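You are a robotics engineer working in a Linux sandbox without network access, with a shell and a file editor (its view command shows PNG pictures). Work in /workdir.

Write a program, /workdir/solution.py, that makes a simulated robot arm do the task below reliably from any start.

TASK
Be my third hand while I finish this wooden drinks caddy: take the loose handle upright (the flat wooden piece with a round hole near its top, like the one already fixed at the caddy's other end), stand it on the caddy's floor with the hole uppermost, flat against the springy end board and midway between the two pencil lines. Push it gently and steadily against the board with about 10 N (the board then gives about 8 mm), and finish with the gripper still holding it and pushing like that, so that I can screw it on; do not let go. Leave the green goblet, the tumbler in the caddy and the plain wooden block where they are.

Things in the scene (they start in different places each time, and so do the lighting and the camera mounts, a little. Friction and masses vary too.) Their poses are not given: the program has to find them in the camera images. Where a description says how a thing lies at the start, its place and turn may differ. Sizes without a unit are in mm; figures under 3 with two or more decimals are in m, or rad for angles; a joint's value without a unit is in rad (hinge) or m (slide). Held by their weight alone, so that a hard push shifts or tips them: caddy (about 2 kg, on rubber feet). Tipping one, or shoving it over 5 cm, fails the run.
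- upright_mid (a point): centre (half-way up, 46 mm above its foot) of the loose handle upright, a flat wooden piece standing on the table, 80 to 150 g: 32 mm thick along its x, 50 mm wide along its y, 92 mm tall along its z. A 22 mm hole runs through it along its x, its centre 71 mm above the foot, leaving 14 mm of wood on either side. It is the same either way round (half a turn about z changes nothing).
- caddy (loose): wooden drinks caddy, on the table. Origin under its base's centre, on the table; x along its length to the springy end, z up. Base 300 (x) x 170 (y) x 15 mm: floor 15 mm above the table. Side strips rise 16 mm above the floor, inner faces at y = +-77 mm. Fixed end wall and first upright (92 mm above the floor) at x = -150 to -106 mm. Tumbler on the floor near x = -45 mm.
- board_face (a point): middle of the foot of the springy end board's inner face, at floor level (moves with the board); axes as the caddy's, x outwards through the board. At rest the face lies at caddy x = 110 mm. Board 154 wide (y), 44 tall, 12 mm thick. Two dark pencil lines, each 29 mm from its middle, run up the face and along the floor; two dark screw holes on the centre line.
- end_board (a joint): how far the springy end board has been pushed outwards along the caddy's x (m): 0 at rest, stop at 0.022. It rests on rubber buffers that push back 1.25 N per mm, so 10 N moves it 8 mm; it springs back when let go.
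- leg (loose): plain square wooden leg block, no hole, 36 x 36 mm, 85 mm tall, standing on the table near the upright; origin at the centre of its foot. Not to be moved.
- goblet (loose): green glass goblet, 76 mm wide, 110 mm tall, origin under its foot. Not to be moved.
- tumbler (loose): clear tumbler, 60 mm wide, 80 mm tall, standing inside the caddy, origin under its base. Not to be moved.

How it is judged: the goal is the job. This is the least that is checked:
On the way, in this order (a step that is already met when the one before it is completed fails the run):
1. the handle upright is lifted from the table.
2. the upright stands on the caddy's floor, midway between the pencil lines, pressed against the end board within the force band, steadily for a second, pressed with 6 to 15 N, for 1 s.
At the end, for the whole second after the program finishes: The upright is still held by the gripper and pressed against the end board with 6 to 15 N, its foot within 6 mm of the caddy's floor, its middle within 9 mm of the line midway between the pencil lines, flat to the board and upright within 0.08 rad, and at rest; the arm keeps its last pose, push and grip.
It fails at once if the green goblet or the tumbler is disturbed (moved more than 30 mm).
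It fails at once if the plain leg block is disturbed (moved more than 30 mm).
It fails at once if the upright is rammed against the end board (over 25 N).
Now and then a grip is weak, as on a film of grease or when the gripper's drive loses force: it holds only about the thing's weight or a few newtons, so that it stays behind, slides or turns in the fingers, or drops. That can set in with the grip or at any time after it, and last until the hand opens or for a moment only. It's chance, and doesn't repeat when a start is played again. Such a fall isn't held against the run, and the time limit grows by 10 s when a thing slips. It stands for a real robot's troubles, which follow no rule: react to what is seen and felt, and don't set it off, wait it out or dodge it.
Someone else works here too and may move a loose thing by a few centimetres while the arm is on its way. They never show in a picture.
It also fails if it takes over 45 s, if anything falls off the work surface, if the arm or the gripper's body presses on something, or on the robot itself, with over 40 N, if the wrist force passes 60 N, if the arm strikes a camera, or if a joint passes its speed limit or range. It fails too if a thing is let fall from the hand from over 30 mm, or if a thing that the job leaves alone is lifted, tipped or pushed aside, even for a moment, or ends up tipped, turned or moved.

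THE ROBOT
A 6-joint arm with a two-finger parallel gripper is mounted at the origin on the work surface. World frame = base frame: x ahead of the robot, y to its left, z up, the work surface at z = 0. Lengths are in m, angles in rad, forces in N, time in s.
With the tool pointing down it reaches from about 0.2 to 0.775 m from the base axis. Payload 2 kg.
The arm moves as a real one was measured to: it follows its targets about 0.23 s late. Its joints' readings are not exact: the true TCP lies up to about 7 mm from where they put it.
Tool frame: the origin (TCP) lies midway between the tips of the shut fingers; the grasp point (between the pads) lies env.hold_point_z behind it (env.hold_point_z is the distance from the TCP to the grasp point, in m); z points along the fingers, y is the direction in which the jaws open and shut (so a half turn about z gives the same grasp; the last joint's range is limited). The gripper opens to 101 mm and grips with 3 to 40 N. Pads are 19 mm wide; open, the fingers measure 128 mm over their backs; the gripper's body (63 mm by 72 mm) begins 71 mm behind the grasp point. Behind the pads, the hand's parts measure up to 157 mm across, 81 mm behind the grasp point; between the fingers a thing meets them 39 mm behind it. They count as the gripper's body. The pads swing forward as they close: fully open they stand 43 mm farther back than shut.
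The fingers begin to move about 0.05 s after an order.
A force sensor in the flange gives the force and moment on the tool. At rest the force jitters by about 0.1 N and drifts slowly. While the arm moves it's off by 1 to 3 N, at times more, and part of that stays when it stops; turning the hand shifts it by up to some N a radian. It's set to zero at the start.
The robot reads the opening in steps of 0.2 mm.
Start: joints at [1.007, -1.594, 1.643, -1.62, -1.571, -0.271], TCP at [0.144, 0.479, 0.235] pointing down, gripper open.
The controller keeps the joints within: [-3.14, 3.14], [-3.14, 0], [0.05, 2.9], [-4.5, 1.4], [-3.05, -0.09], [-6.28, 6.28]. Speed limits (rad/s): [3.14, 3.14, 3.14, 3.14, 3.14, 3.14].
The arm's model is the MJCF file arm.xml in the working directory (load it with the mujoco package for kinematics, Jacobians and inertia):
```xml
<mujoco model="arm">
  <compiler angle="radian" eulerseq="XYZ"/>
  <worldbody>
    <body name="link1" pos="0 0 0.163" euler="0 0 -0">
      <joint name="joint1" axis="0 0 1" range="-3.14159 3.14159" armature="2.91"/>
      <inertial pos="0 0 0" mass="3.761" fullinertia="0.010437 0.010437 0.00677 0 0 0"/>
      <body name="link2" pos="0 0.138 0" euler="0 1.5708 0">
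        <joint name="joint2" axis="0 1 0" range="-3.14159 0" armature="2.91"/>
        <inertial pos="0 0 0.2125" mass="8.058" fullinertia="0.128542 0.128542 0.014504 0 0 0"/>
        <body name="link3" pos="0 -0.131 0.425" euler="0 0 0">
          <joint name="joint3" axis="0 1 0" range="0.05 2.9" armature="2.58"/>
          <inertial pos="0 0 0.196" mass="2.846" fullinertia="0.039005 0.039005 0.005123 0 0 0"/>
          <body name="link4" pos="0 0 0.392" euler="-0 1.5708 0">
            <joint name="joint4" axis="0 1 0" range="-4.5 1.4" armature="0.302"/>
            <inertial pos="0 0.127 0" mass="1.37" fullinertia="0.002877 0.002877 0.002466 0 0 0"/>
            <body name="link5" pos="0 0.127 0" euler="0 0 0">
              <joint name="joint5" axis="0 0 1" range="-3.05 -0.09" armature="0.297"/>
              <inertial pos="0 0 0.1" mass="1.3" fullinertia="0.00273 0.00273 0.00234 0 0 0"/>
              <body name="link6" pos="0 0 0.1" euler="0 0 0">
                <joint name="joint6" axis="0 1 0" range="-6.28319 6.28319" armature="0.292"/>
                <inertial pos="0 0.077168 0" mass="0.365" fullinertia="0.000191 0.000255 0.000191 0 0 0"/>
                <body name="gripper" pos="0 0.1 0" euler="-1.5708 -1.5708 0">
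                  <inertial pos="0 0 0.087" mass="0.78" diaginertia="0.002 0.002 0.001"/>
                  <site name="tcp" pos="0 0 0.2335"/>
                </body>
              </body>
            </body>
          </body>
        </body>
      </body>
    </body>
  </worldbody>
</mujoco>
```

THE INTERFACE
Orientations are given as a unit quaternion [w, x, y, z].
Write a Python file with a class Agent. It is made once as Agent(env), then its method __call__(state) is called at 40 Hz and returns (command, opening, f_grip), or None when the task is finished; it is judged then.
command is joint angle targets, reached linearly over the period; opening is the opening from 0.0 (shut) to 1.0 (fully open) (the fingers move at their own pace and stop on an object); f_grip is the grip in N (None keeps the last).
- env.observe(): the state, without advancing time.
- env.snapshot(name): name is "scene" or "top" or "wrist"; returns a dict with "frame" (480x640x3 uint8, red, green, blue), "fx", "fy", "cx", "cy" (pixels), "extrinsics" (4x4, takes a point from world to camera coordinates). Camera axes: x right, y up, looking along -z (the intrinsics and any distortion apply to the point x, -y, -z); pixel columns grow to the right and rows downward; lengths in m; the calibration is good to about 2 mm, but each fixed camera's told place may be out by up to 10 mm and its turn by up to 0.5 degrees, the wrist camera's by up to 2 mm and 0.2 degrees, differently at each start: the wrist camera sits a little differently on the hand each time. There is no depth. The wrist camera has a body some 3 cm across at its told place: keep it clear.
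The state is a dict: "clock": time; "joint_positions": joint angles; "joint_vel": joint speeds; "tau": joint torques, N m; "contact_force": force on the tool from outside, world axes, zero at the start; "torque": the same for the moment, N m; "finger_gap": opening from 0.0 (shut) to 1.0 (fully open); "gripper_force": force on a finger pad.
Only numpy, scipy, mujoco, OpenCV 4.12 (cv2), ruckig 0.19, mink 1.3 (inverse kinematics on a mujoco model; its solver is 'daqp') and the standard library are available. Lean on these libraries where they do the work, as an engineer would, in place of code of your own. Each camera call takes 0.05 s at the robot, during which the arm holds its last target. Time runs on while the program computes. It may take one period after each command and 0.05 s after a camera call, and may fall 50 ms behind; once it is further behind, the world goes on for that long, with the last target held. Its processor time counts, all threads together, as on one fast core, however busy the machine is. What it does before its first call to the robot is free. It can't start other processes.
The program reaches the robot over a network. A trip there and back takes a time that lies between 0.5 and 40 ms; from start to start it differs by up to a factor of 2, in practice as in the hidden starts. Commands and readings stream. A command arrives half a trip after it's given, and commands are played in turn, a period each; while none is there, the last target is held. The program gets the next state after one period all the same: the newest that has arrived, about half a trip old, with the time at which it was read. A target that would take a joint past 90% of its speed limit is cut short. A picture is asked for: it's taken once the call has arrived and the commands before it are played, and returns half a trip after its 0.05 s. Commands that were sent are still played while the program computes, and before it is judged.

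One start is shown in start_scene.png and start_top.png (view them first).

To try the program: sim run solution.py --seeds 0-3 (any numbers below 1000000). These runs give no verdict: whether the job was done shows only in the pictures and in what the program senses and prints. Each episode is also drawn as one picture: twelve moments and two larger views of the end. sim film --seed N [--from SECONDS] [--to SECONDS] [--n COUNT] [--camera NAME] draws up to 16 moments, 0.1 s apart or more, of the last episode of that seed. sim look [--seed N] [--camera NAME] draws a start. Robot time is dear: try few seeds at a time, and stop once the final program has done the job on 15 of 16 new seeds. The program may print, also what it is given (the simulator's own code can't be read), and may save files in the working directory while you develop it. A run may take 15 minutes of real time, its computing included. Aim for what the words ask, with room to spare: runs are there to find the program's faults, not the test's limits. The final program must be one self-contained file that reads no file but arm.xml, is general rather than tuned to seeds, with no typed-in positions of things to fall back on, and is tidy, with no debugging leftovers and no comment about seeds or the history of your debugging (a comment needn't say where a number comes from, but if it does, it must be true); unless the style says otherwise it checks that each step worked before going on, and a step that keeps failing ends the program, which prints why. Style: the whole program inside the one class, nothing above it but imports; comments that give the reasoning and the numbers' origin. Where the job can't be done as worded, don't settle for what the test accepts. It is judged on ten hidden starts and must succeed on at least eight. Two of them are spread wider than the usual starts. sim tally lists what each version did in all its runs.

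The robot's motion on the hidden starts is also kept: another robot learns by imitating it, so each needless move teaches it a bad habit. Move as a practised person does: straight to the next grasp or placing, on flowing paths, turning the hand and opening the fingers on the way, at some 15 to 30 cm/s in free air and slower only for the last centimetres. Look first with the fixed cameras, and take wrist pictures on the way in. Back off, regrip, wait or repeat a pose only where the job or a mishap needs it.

View /workdir/start_scene.png

View /workdir/start_top.png

```bash
cd /workdir; ls -la; cat arm.xml; sim --help; sim run --help; sim look --help; sim film --help; nproc; python -V
```

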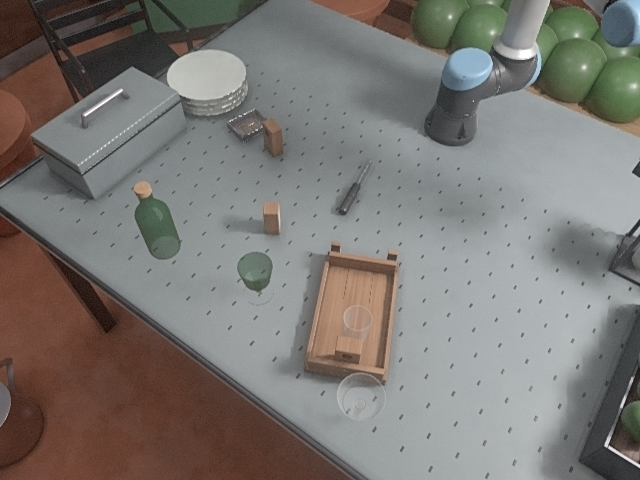

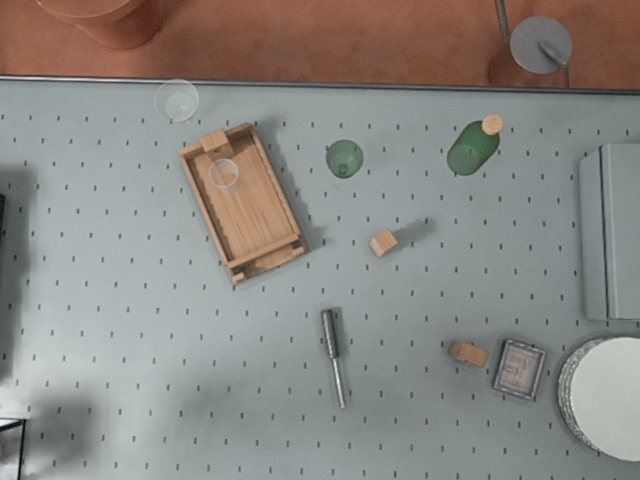

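```text
total 808
drwxr-xr-x  3 agent agent   4096 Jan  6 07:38 .
drwxr-xr-x 23 root  root    4096 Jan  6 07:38 ..
-rw-r--r--  1 agent agent   1909 Jan  1  1970 arm.xml
drwxr-xr-x  2 agent agent   4096 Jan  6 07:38 pics
-rw-r--r--  1 agent agent 420946 Jan  1  1970 start_scene.png
-rw-r--r--  1 agent agent 385209 Jan  1  1970 start_top.png
<mujoco model="arm">
  <compiler angle="radian" eulerseq="XYZ"/>
  <worldbody>
    <body name="link1" pos="0 0 0.163" euler="0 0 -0">
      <joint name="joint1" axis="0 0 1" range="-3.14159 3.14159" armature="2.91"/>
      <inertial pos="0 0 0" mass="3.761" fullinertia="0.010437 0.010437 0.00677 0 0 0"/>
      <body name="link2" pos="0 0.138 0" euler="0 1.5708 0">
        <joint name="joint2" axis="0 1 0" range="-3.14159 0" armature="2.91"/>
        <inertial pos="0 0 0.2125" mass="8.058" fullinertia="0.128542 0.128542 0.014504 0 0 0"/>
        <body name="link3" pos="0 -0.131 0.425" euler="0 0 0">
          <joint name="joint3" axis="0 1 0" range="0.05 2.9" armature="2.58"/>
          <inertial pos="0 0 0.196" mass="2.846" fullinertia="0.039005 0.039005 0.005123 0 0 0"/>
          <body name="link4" pos="0 0 0.392" euler="-0 1.5708 0">
            <joint name="joint4" axis="0 1 0" range="-4.5 1.4" armature="0.302"/>
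            <inertial pos="0 0.127 0" mass="1.37" fullinertia="0.002877 0.002877 0.002466 0 0 0"/>
            <body name="link5" pos="0 0.127 0" euler="0 0 0">
              <joint name="joint5" axis="0 0 1" range="-3.05 -0.09" armature="0.297"/>
              <inertial pos="0 0 0.1" mass="1.3" fullinertia="0.00273 0.00273 0.00234 0 0 0"/>
              <body name="link6" pos="0 0 0.1" euler="0 0 0">
                <joint name="joint6" axis="0 1 0" range="-6.28319 6.28319" armature="0.292"/>
                <inertial pos="0 0.077168 0" mass="0.365" fullinertia="0.000191 0.000255 0.000191 0 0 0"/>
                <body name="gripper" pos="0 0.1 0" euler="-1.5708 -1.5708 0">
                  <inertial pos="0 0 0.087" mass="0.78" diaginertia="0.002 0.002 0.001"/>
                  <site name="tcp" pos="0 0 0.2335"/>
                </body>
              </body>
            </body>
          </body>
        </body>
      </body>
    </body>
  </worldbody>
</mujoco>usage: sim [-h] {run,look,film,tally} ...

positional arguments:
  {run,look,film,tally}

options:
  -h, --help            show this help message and exit
usage: sim run [-h] [--seeds SEEDS] [--film] program

positional arguments:
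  program

options:
  -h, --help     show this help message and exit
  --seeds SEEDS
  --film
usage: sim look [-h] [--seed SEED] [--camera CAMERA]

options:
  -h, --help       show this help message and exit
  --seed SEED
  --camera CAMERA
usage: sim film [-h] [--seed SEED] [--from START] [--to STOP] [--n N]
                [--camera CAMERA]

options:
  -h, --help       show this help message and exit
  --seed SEED
  --from START
  --to STOP
  --n N
  --camera CAMERA
4
Python 3.13.15
```

```bash
cd /workdir; for s in 1 2 3; do sim look --seed $s; done; sim look --seed 1 --camera wrist; ls pics; sim tally
```

```text
picture: /workdir/pics/look_1.png
picture: /workdir/pics/look_2.png
picture: /workdir/pics/look_3.png
picture: /workdir/pics/look_4.png
look_1.png
look_2.png
look_3.png
look_4.png
no runs yet
```

View /workdir/pics/look_1.png

View /workdir/pics/look_2.png

View /workdir/pics/look_4.png

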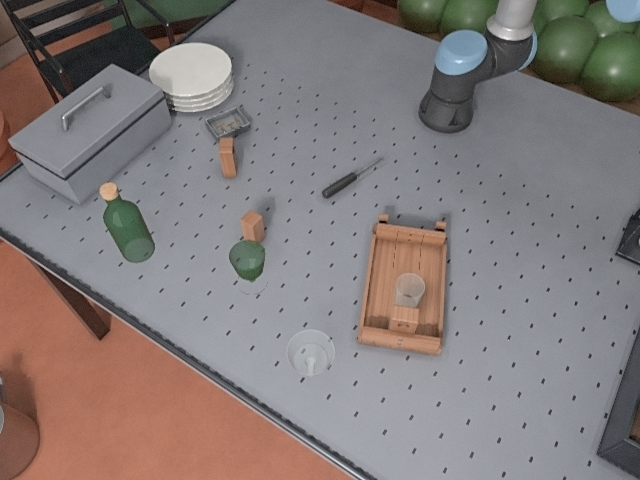

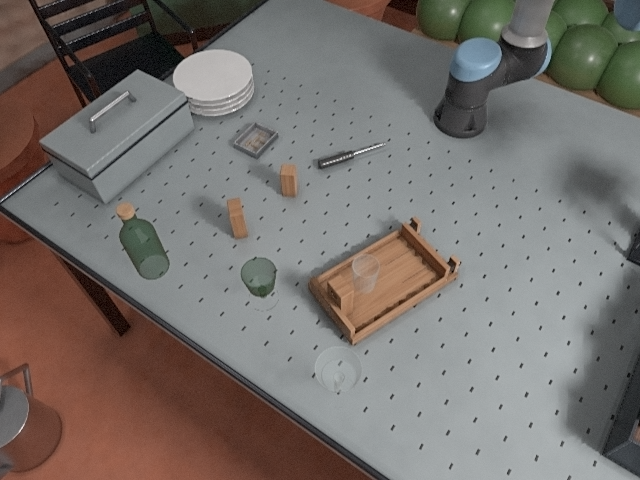

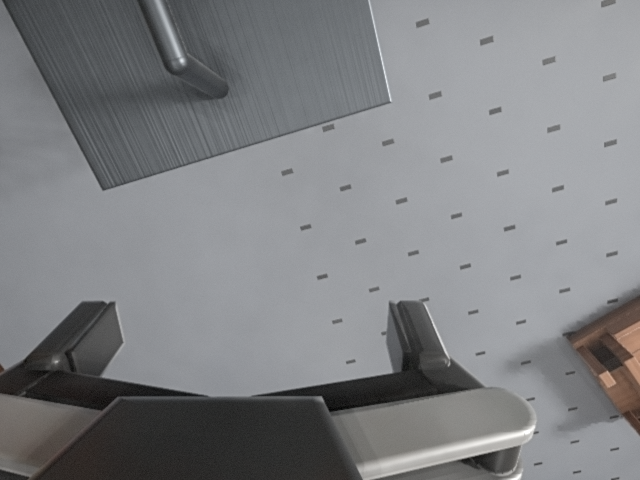

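```bash
cd /workdir; mkdir -p data; cat > probe.py <<'E'
import numpy as np, pickle, os, time
class Agent:
    def __init__(s, env):
        s.env=env
    def __call__(s, st):
        d={n:s.env.snapshot(n) for n in ("scene","top","wrist")}
        d['st']=st
        k=len([f for f in os.listdir('/workdir/data') if f.startswith('start')])
        pickle.dump(d,open(f'/workdir/data/start{k}_{int(time.time()*1000)%100000}.pkl','wb'))
        print(k,s.env.hold_point_z,[a for a in dir(s.env) if a[0]!='_'])
        if k<2:
            print(st)
            for n in ("scene","top","wrist"):
                print(n,{a:b for a,b in d[n].items() if a!='frame'})
        return None
E
sim run probe.py --seeds 0-1; ls data pics
```

```text
seed 0: ran (1.57 s)
  peaks (forces smoothed over 0.04 s; joint_speed as a share of its limit): {'wrist_N': 0.02, 'joint_speed': 0.0}
  printed:
    1 0.015 ['Unreachable', 'hold_point_z', 'observe', 'snapshot']
    {'clock': 0.0, 'joint_positions': array([ 1.006692, -1.5939  ,  1.643412, -1.6203  , -1.5708  , -0.27132 ]), 'joint_vel': array([ 0.0006173 , -0.00030113, -0.00074822, -0.00064286, -0.00027113,
            0.00032326]), 'tau': array([ 1.57662260e-02, -2.15097942e+01, -2.24891618e+01, -2.39970657e+00,
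            4.14999500e-03,  5.83282126e-03]), 'contact_force': array([0., 0., 0.]), 'torque': array([-3.00795041e-05, -4.23228232e-04,  2.56015159e-04]), 'gripper_force': 0.0, 'finger_gap': 0.9995039682539683}
    scene {'fx': 530.8980249888245, 'fy': 530.8980249888245, 'cx': 320.3960647634407, 'cy': 244.06550872250267, 'extrinsics': array([[-0.5751798 ,  0.81796101,  0.01039151,  0.37068822],
           [-0.67613983, -0.48252636,  0.55677935,  0.34664956],
           [ 0.46043798,  0.31322212,  0.83059543, -1.52315963],
           [ 0.        ,  0.        ,  0.        ,  1.        ]])}
    top {'fx': 562.5384463970593, 'fy': 562.5384463970593, 'cx': 316.9561965775909, 'cy': 245.29918885250007, 'extrinsics': array([[-0.01014201, -0.99994756,  0.0014202 , -0.0534218 ],
           [ 0.9840174 , -0.00972791,  0.17780644, -0.60831393],
           [-0.1777833 ,  0.00320082,  0.98406446, -1.09291163],
           [ 0.        ,  0.        ,  0.        ,  1.        ]])}
    wrist {'fx': 407.0193666801387, 'fy': 407.0193666801387, 'cx': 318.6478725504453, 'cy': 237.8157659776242, 'extrinsics': array([[ 9.57625792e-01, -2.88015231e-01, -2.63134961e-04,
            -2.41925060e-02],
           [ 2.64903433e-01,  8.81138910e-01, -3.91689152e-01,
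            -3.81042659e-01],
           [ 1.13044300e-01,  3.75021929e-01,  9.20097570e-01,
            -6.06893554e-01],
           [ 0.00000000e+00,  0.00000000e+00,  0.00000000e+00,
             1.00000000e+00]])}
seed 1: ran (1.55 s)
  peaks (forces smoothed over 0.04 s; joint_speed as a share of its limit): {'wrist_N': 0.02, 'joint_speed': 0.0}
  printed:
    0 0.015 ['Unreachable', 'hold_point_z', 'observe', 'snapshot']
    {'clock': 0.0, 'joint_positions': array([ 1.006704, -1.5939  ,  1.6434  , -1.6203  , -1.5708  , -0.271296]), 'joint_vel': array([-4.18924720e-05,  1.63550670e-04, -6.07631194e-04, -2.85798512e-04,
            1.56318922e-03,  1.15500498e-03]), 'tau': array([ 1.89317763e-02, -2.15289362e+01, -2.24819369e+01, -2.39753871e+00,
            2.02809346e-02,  1.35875537e-02]), 'contact_force': array([0., 0., 0.]), 'torque': array([0.00490546, 0.00327012, 0.00184843]), 'gripper_force': 0.0, 'finger_gap': 0.9995039682539683}
    scene {'fx': 530.8980249888245, 'fy': 530.8980249888245, 'cx': 320.3960647634407, 'cy': 244.06550872250267, 'extrinsics': array([[-0.54399628,  0.83906186,  0.00657615,  0.35146396],
           [-0.69443496, -0.45460052,  0.55776201,  0.37457116],
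           [ 0.47098635,  0.29885375,  0.82997488, -1.49076503],
           [ 0.        ,  0.        ,  0.        ,  1.        ]])}
    top {'fx': 562.5384463970593, 'fy': 562.5384463970593, 'cx': 316.9561965775909, 'cy': 245.29918885250007, 'extrinsics': array([[-0.01970066, -0.99978037, -0.00714744, -0.02764606],
           [ 0.98227634, -0.02068756,  0.18629334, -0.59929561],
           [-0.18640029, -0.00335066,  0.98246817, -1.10962345],
           [ 0.        ,  0.        ,  0.        ,  1.        ]])}
    wrist {'fx': 407.0193666801387, 'fy': 407.0193666801387, 'cx': 318.6478725504453, 'cy': 237.8157659776242, 'extrinsics': array([[ 9.57625873e-01, -2.88014962e-01, -2.62998771e-04,
            -2.41937827e-02],
           [ 2.64903256e-01,  8.81139035e-01, -3.91688991e-01,
            -3.81042927e-01],
           [ 1.13044028e-01,  3.75021843e-01,  9.20097639e-01,
            -6.06892322e-01],
           [ 0.00000000e+00,  0.00000000e+00,  0.00000000e+00,
             1.00000000e+00]])}
2 run
data:
start0_74250.pkl
start1_75824.pkl

pics:
look_1.png
look_2.png
look_3.png
look_4.png
```

```bash
cd /workdir; sed -i 's/if k<2/if k<0/; s/^        print(k.*$//' probe.py; sed -i "s/{k}_{int(time.time()\*1000)%100000}/_{os.getpid()}_{int(time.time()*1e6)%100000000}/" probe.py;  sim run probe.py --seeds 2-15 | grep -v peaks; ls data | wc -l
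cat > mont.py <<'E'
import pickle,glob,cv2,numpy as np
fs=sorted(glob.glob('data/start*.pkl'))
for cam in ('top','scene'):
    ims=[pickle.load(open(f,'rb'))[cam]['frame'][:,:,::-1].copy() for f in fs]
    for i,m in enumerate(ims): cv2.putText(m,str(i),(10,30),0,1,(0,0,255),2)
    cv2.imwrite(f'pics/m_{cam}.png',cv2.resize(np.vstack([np.hstack(ims[i:i+4]) for i in range(0,16,4)]),None,fx=.75,fy=.75,interpolation=cv2.INTER_AREA))
E
python mont.py
```

View /workdir/pics/m_top.png

View /workdir/pics/m_scene.png

```text
seed 2: ran (1.52 s)
seed 3: ran (1.55 s)
seed 4: ran (1.52 s)
seed 5: ran (1.55 s)
seed 6: ran (1.52 s)
seed 7: ran (1.52 s)
seed 8: ran (1.52 s)
seed 9: ran (1.55 s)
seed 10: ran (1.55 s)
seed 11: ran (1.54 s)
seed 12: ran (1.53 s)
seed 13: ran (1.52 s)
seed 14: ran (1.53 s)
seed 15: ran (1.54 s)
14 run
16
```

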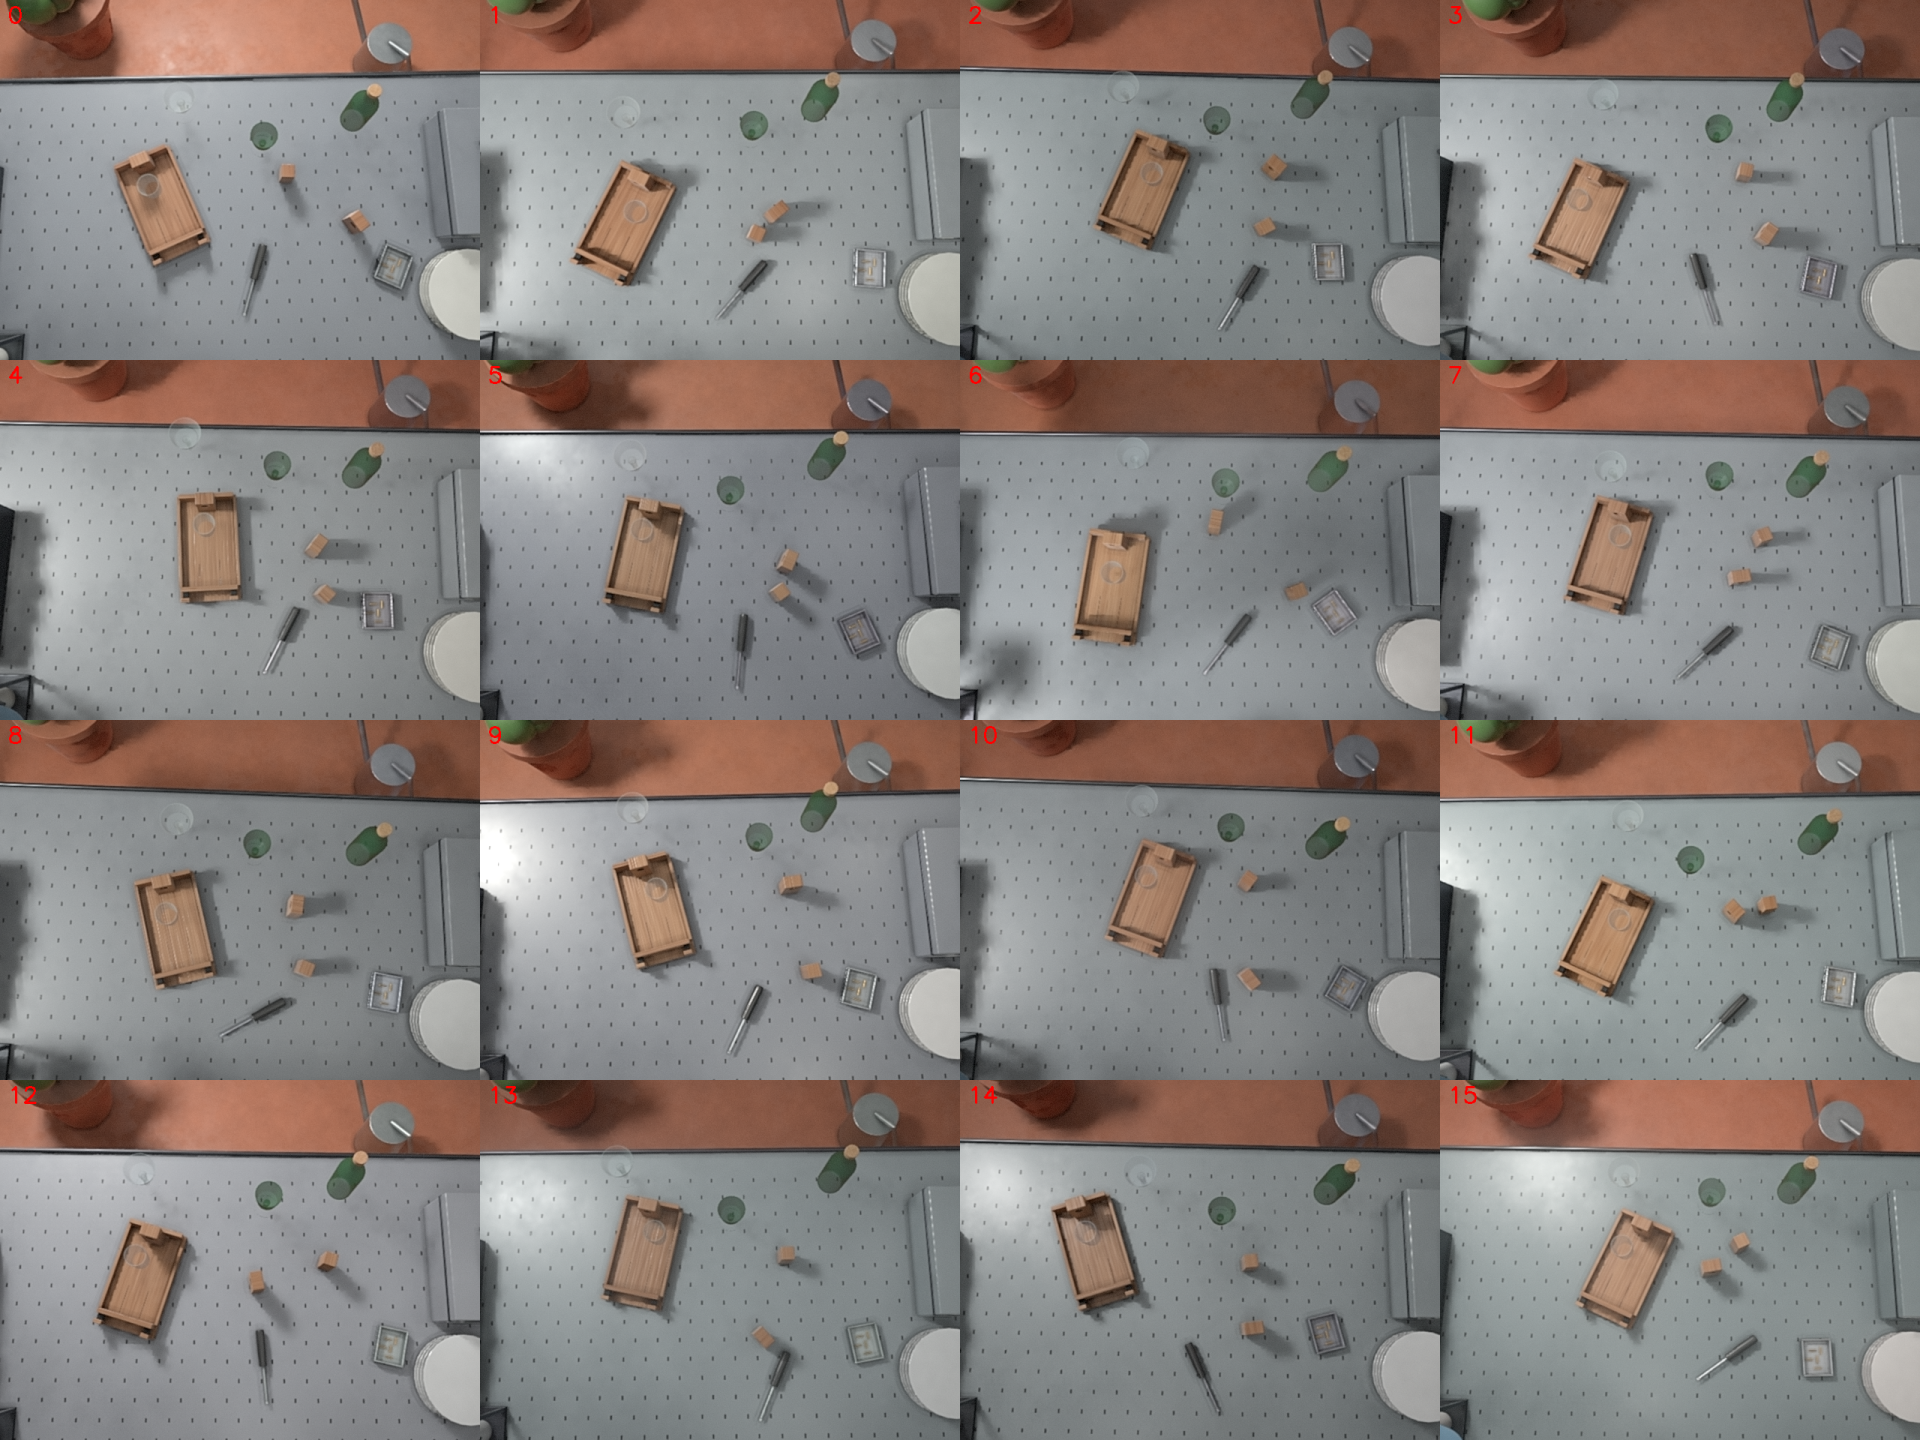

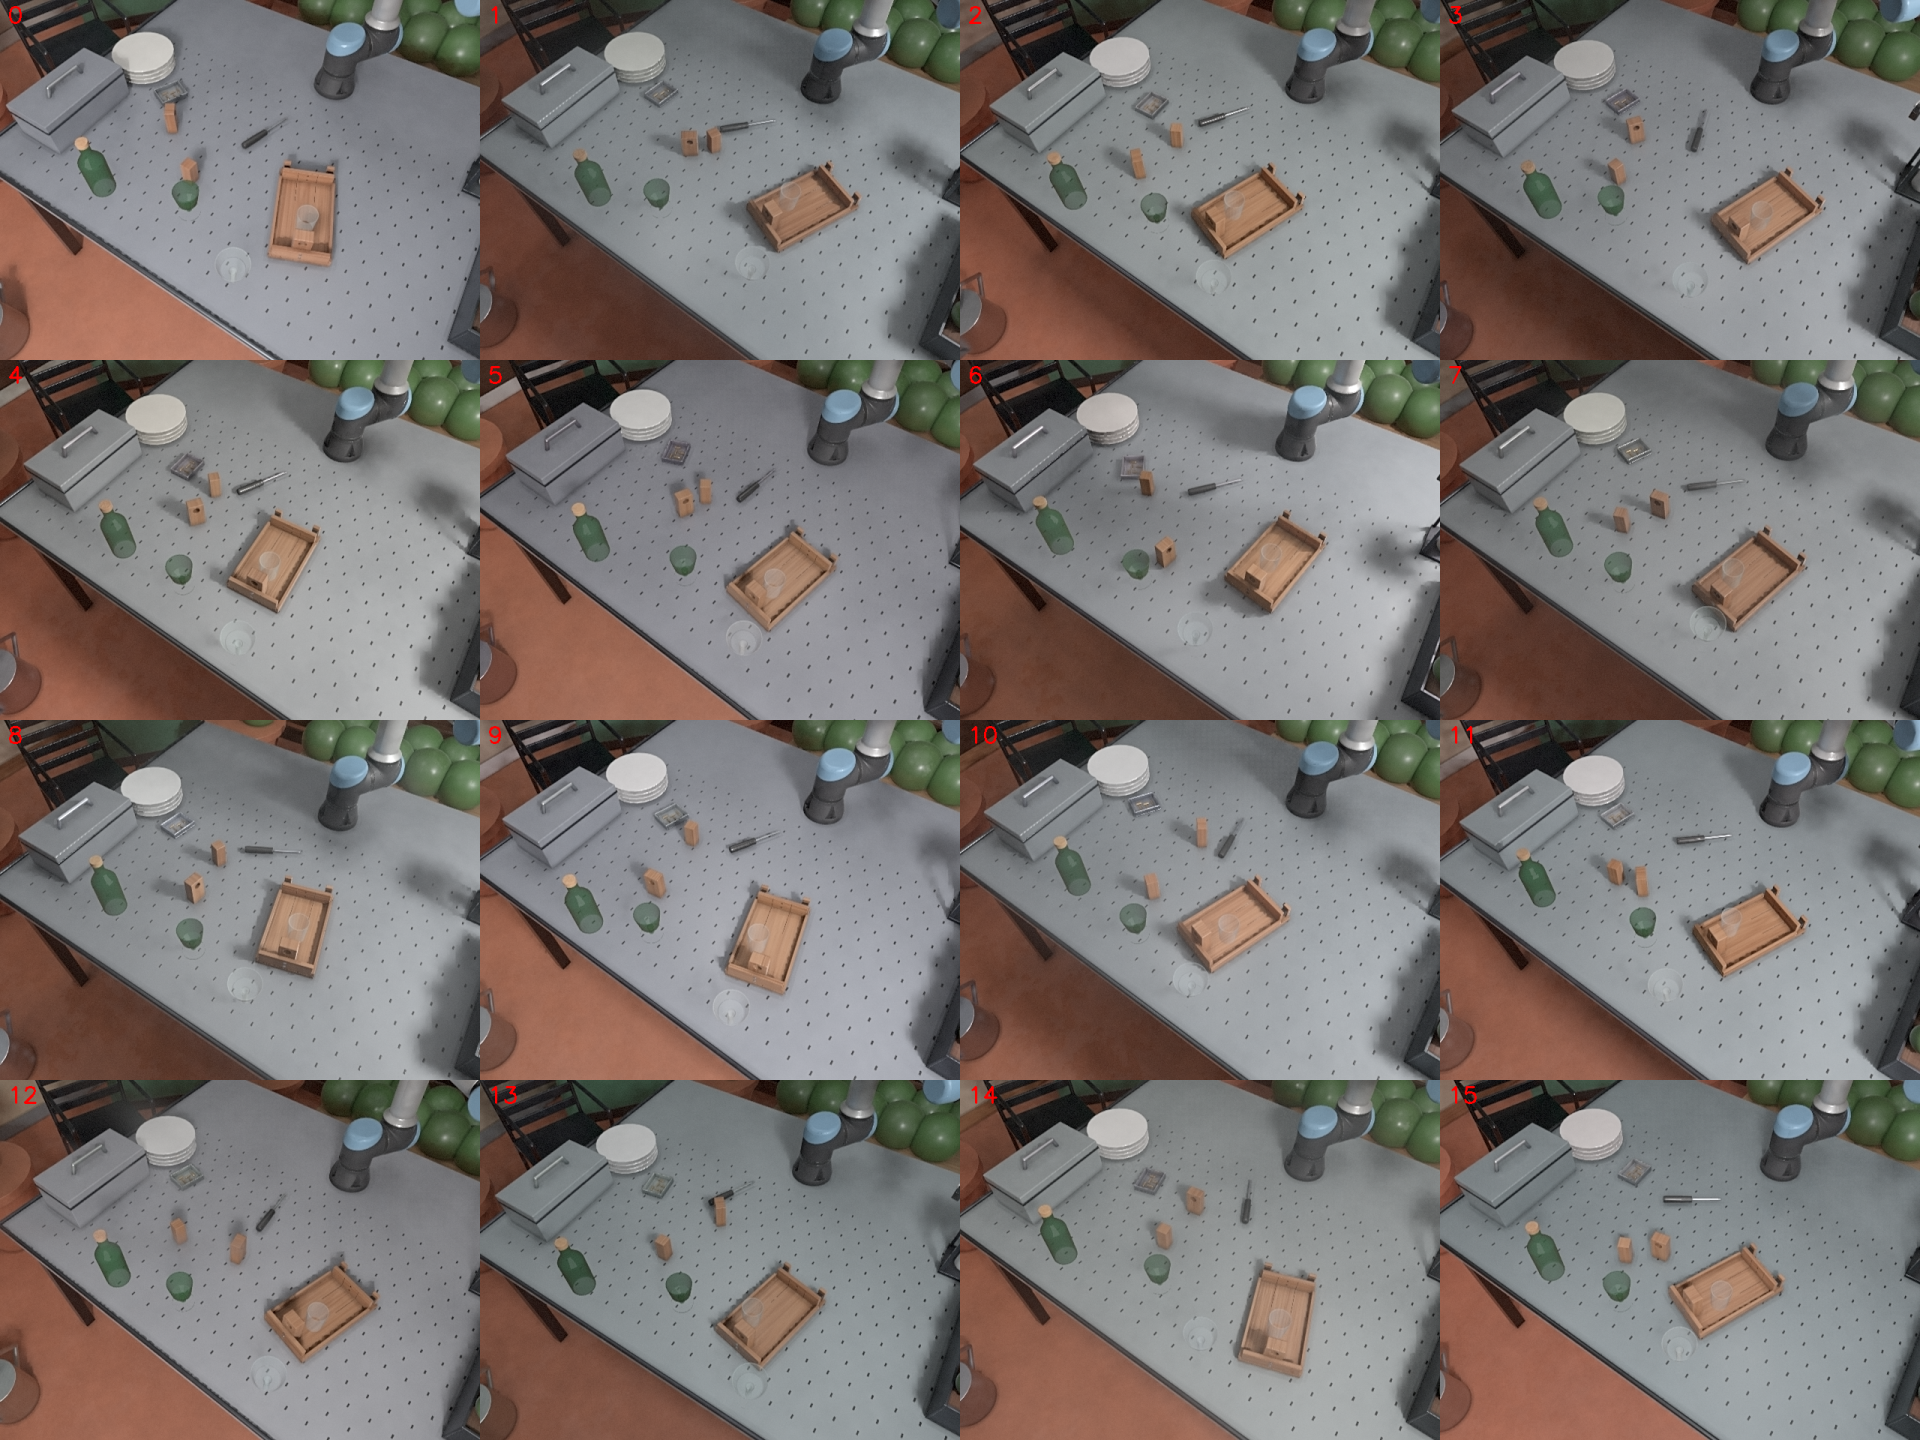

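```bash
cd /workdir; cat > zoom.py <<'E'
import pickle,glob,cv2,numpy as np,mujoco
np.set_printoptions(precision=4,suppress=True)
fs=sorted(glob.glob('data/start*.pkl'))
D=[pickle.load(open(f,'rb')) for f in fs]
m=mujoco.MjModel.from_xml_path('arm.xml');d=mujoco.MjData(m)
for x in D[:5]:
    d.qpos[:]=x['st']['joint_positions'];mujoco.mj_kinematics(m,d)
    T=np.eye(4);T[:3,:3]=d.site_xmat[0].reshape(3,3);T[:3,3]=d.site_xpos[0]
    print(np.linalg.inv(T)@np.linalg.inv(x['wrist']['extrinsics']), np.linalg.inv(x['top']['extrinsics'])[:3,3],np.linalg.inv(x['scene']['extrinsics'])[:3,3])
print(T)
a=D[4]['top']['frame'][150:350,200:480,::-1]; b=D[4]['scene']['frame'][140:340,210:490,::-1]
c=D[0]['top']['frame'][170:370,120:400,::-1]; e=D[0]['scene']['frame'][170:370,210:490,::-1]
cv2.imwrite('pics/z.png',cv2.resize(np.vstack([np.hstack([a,b]),np.hstack([c,e])]),None,fx=3.4,fy=3.4,interpolation=cv2.INTER_CUBIC))
E
python zoom.py
```

View /workdir/pics/z.png

```text
[[ 0.0006  0.9201  0.3917  0.0883]
 [ 1.     -0.0007 -0.      0.0239]
 [ 0.0003  0.3917 -0.9201 -0.1742]
 [ 0.      0.      0.      1.    ]] [ 0.3813 -0.0438  1.2016] [1.1534 0.3209 1.0261]
[[ 0.0006  0.9201  0.3917  0.0883]
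 [ 1.     -0.0007 -0.      0.0239]
 [ 0.0003  0.3917 -0.9201 -0.1742]
 [ 0.      0.      0.      1.    ]] [ 0.4037 -0.0558  1.1837] [1.1489 0.3411 1.0683]
[[ 0.0006  0.9201  0.3917  0.0883]
 [ 1.     -0.0007  0.      0.0239]
 [ 0.0003  0.3917 -0.9201 -0.1742]
 [ 0.      0.      0.      1.    ]] [ 0.3962 -0.0287  1.2114] [1.1669 0.3505 1.0501]
[[ 0.0006  0.9201  0.3917  0.0883]
 [ 1.     -0.0007 -0.      0.0239]
 [ 0.0003  0.3917 -0.9201 -0.1742]
 [ 0.      0.      0.      1.    ]] [ 0.3832 -0.0574  1.2033] [1.1646 0.3599 1.0547]
[[ 0.0006  0.9201  0.3917  0.0883]
 [ 1.     -0.0007 -0.      0.0239]
 [ 0.0003  0.3917 -0.9201 -0.1742]
 [ 0.      0.      0.      1.    ]] [ 0.4088 -0.0453  1.2115] [1.1675 0.336  1.0516]
[[ 0.2886  0.9574 -0.      0.1443]
 [ 0.9574 -0.2886  0.      0.4787]
 [-0.     -0.     -1.      0.235 ]
 [ 0.      0.      0.      1.    ]]
```

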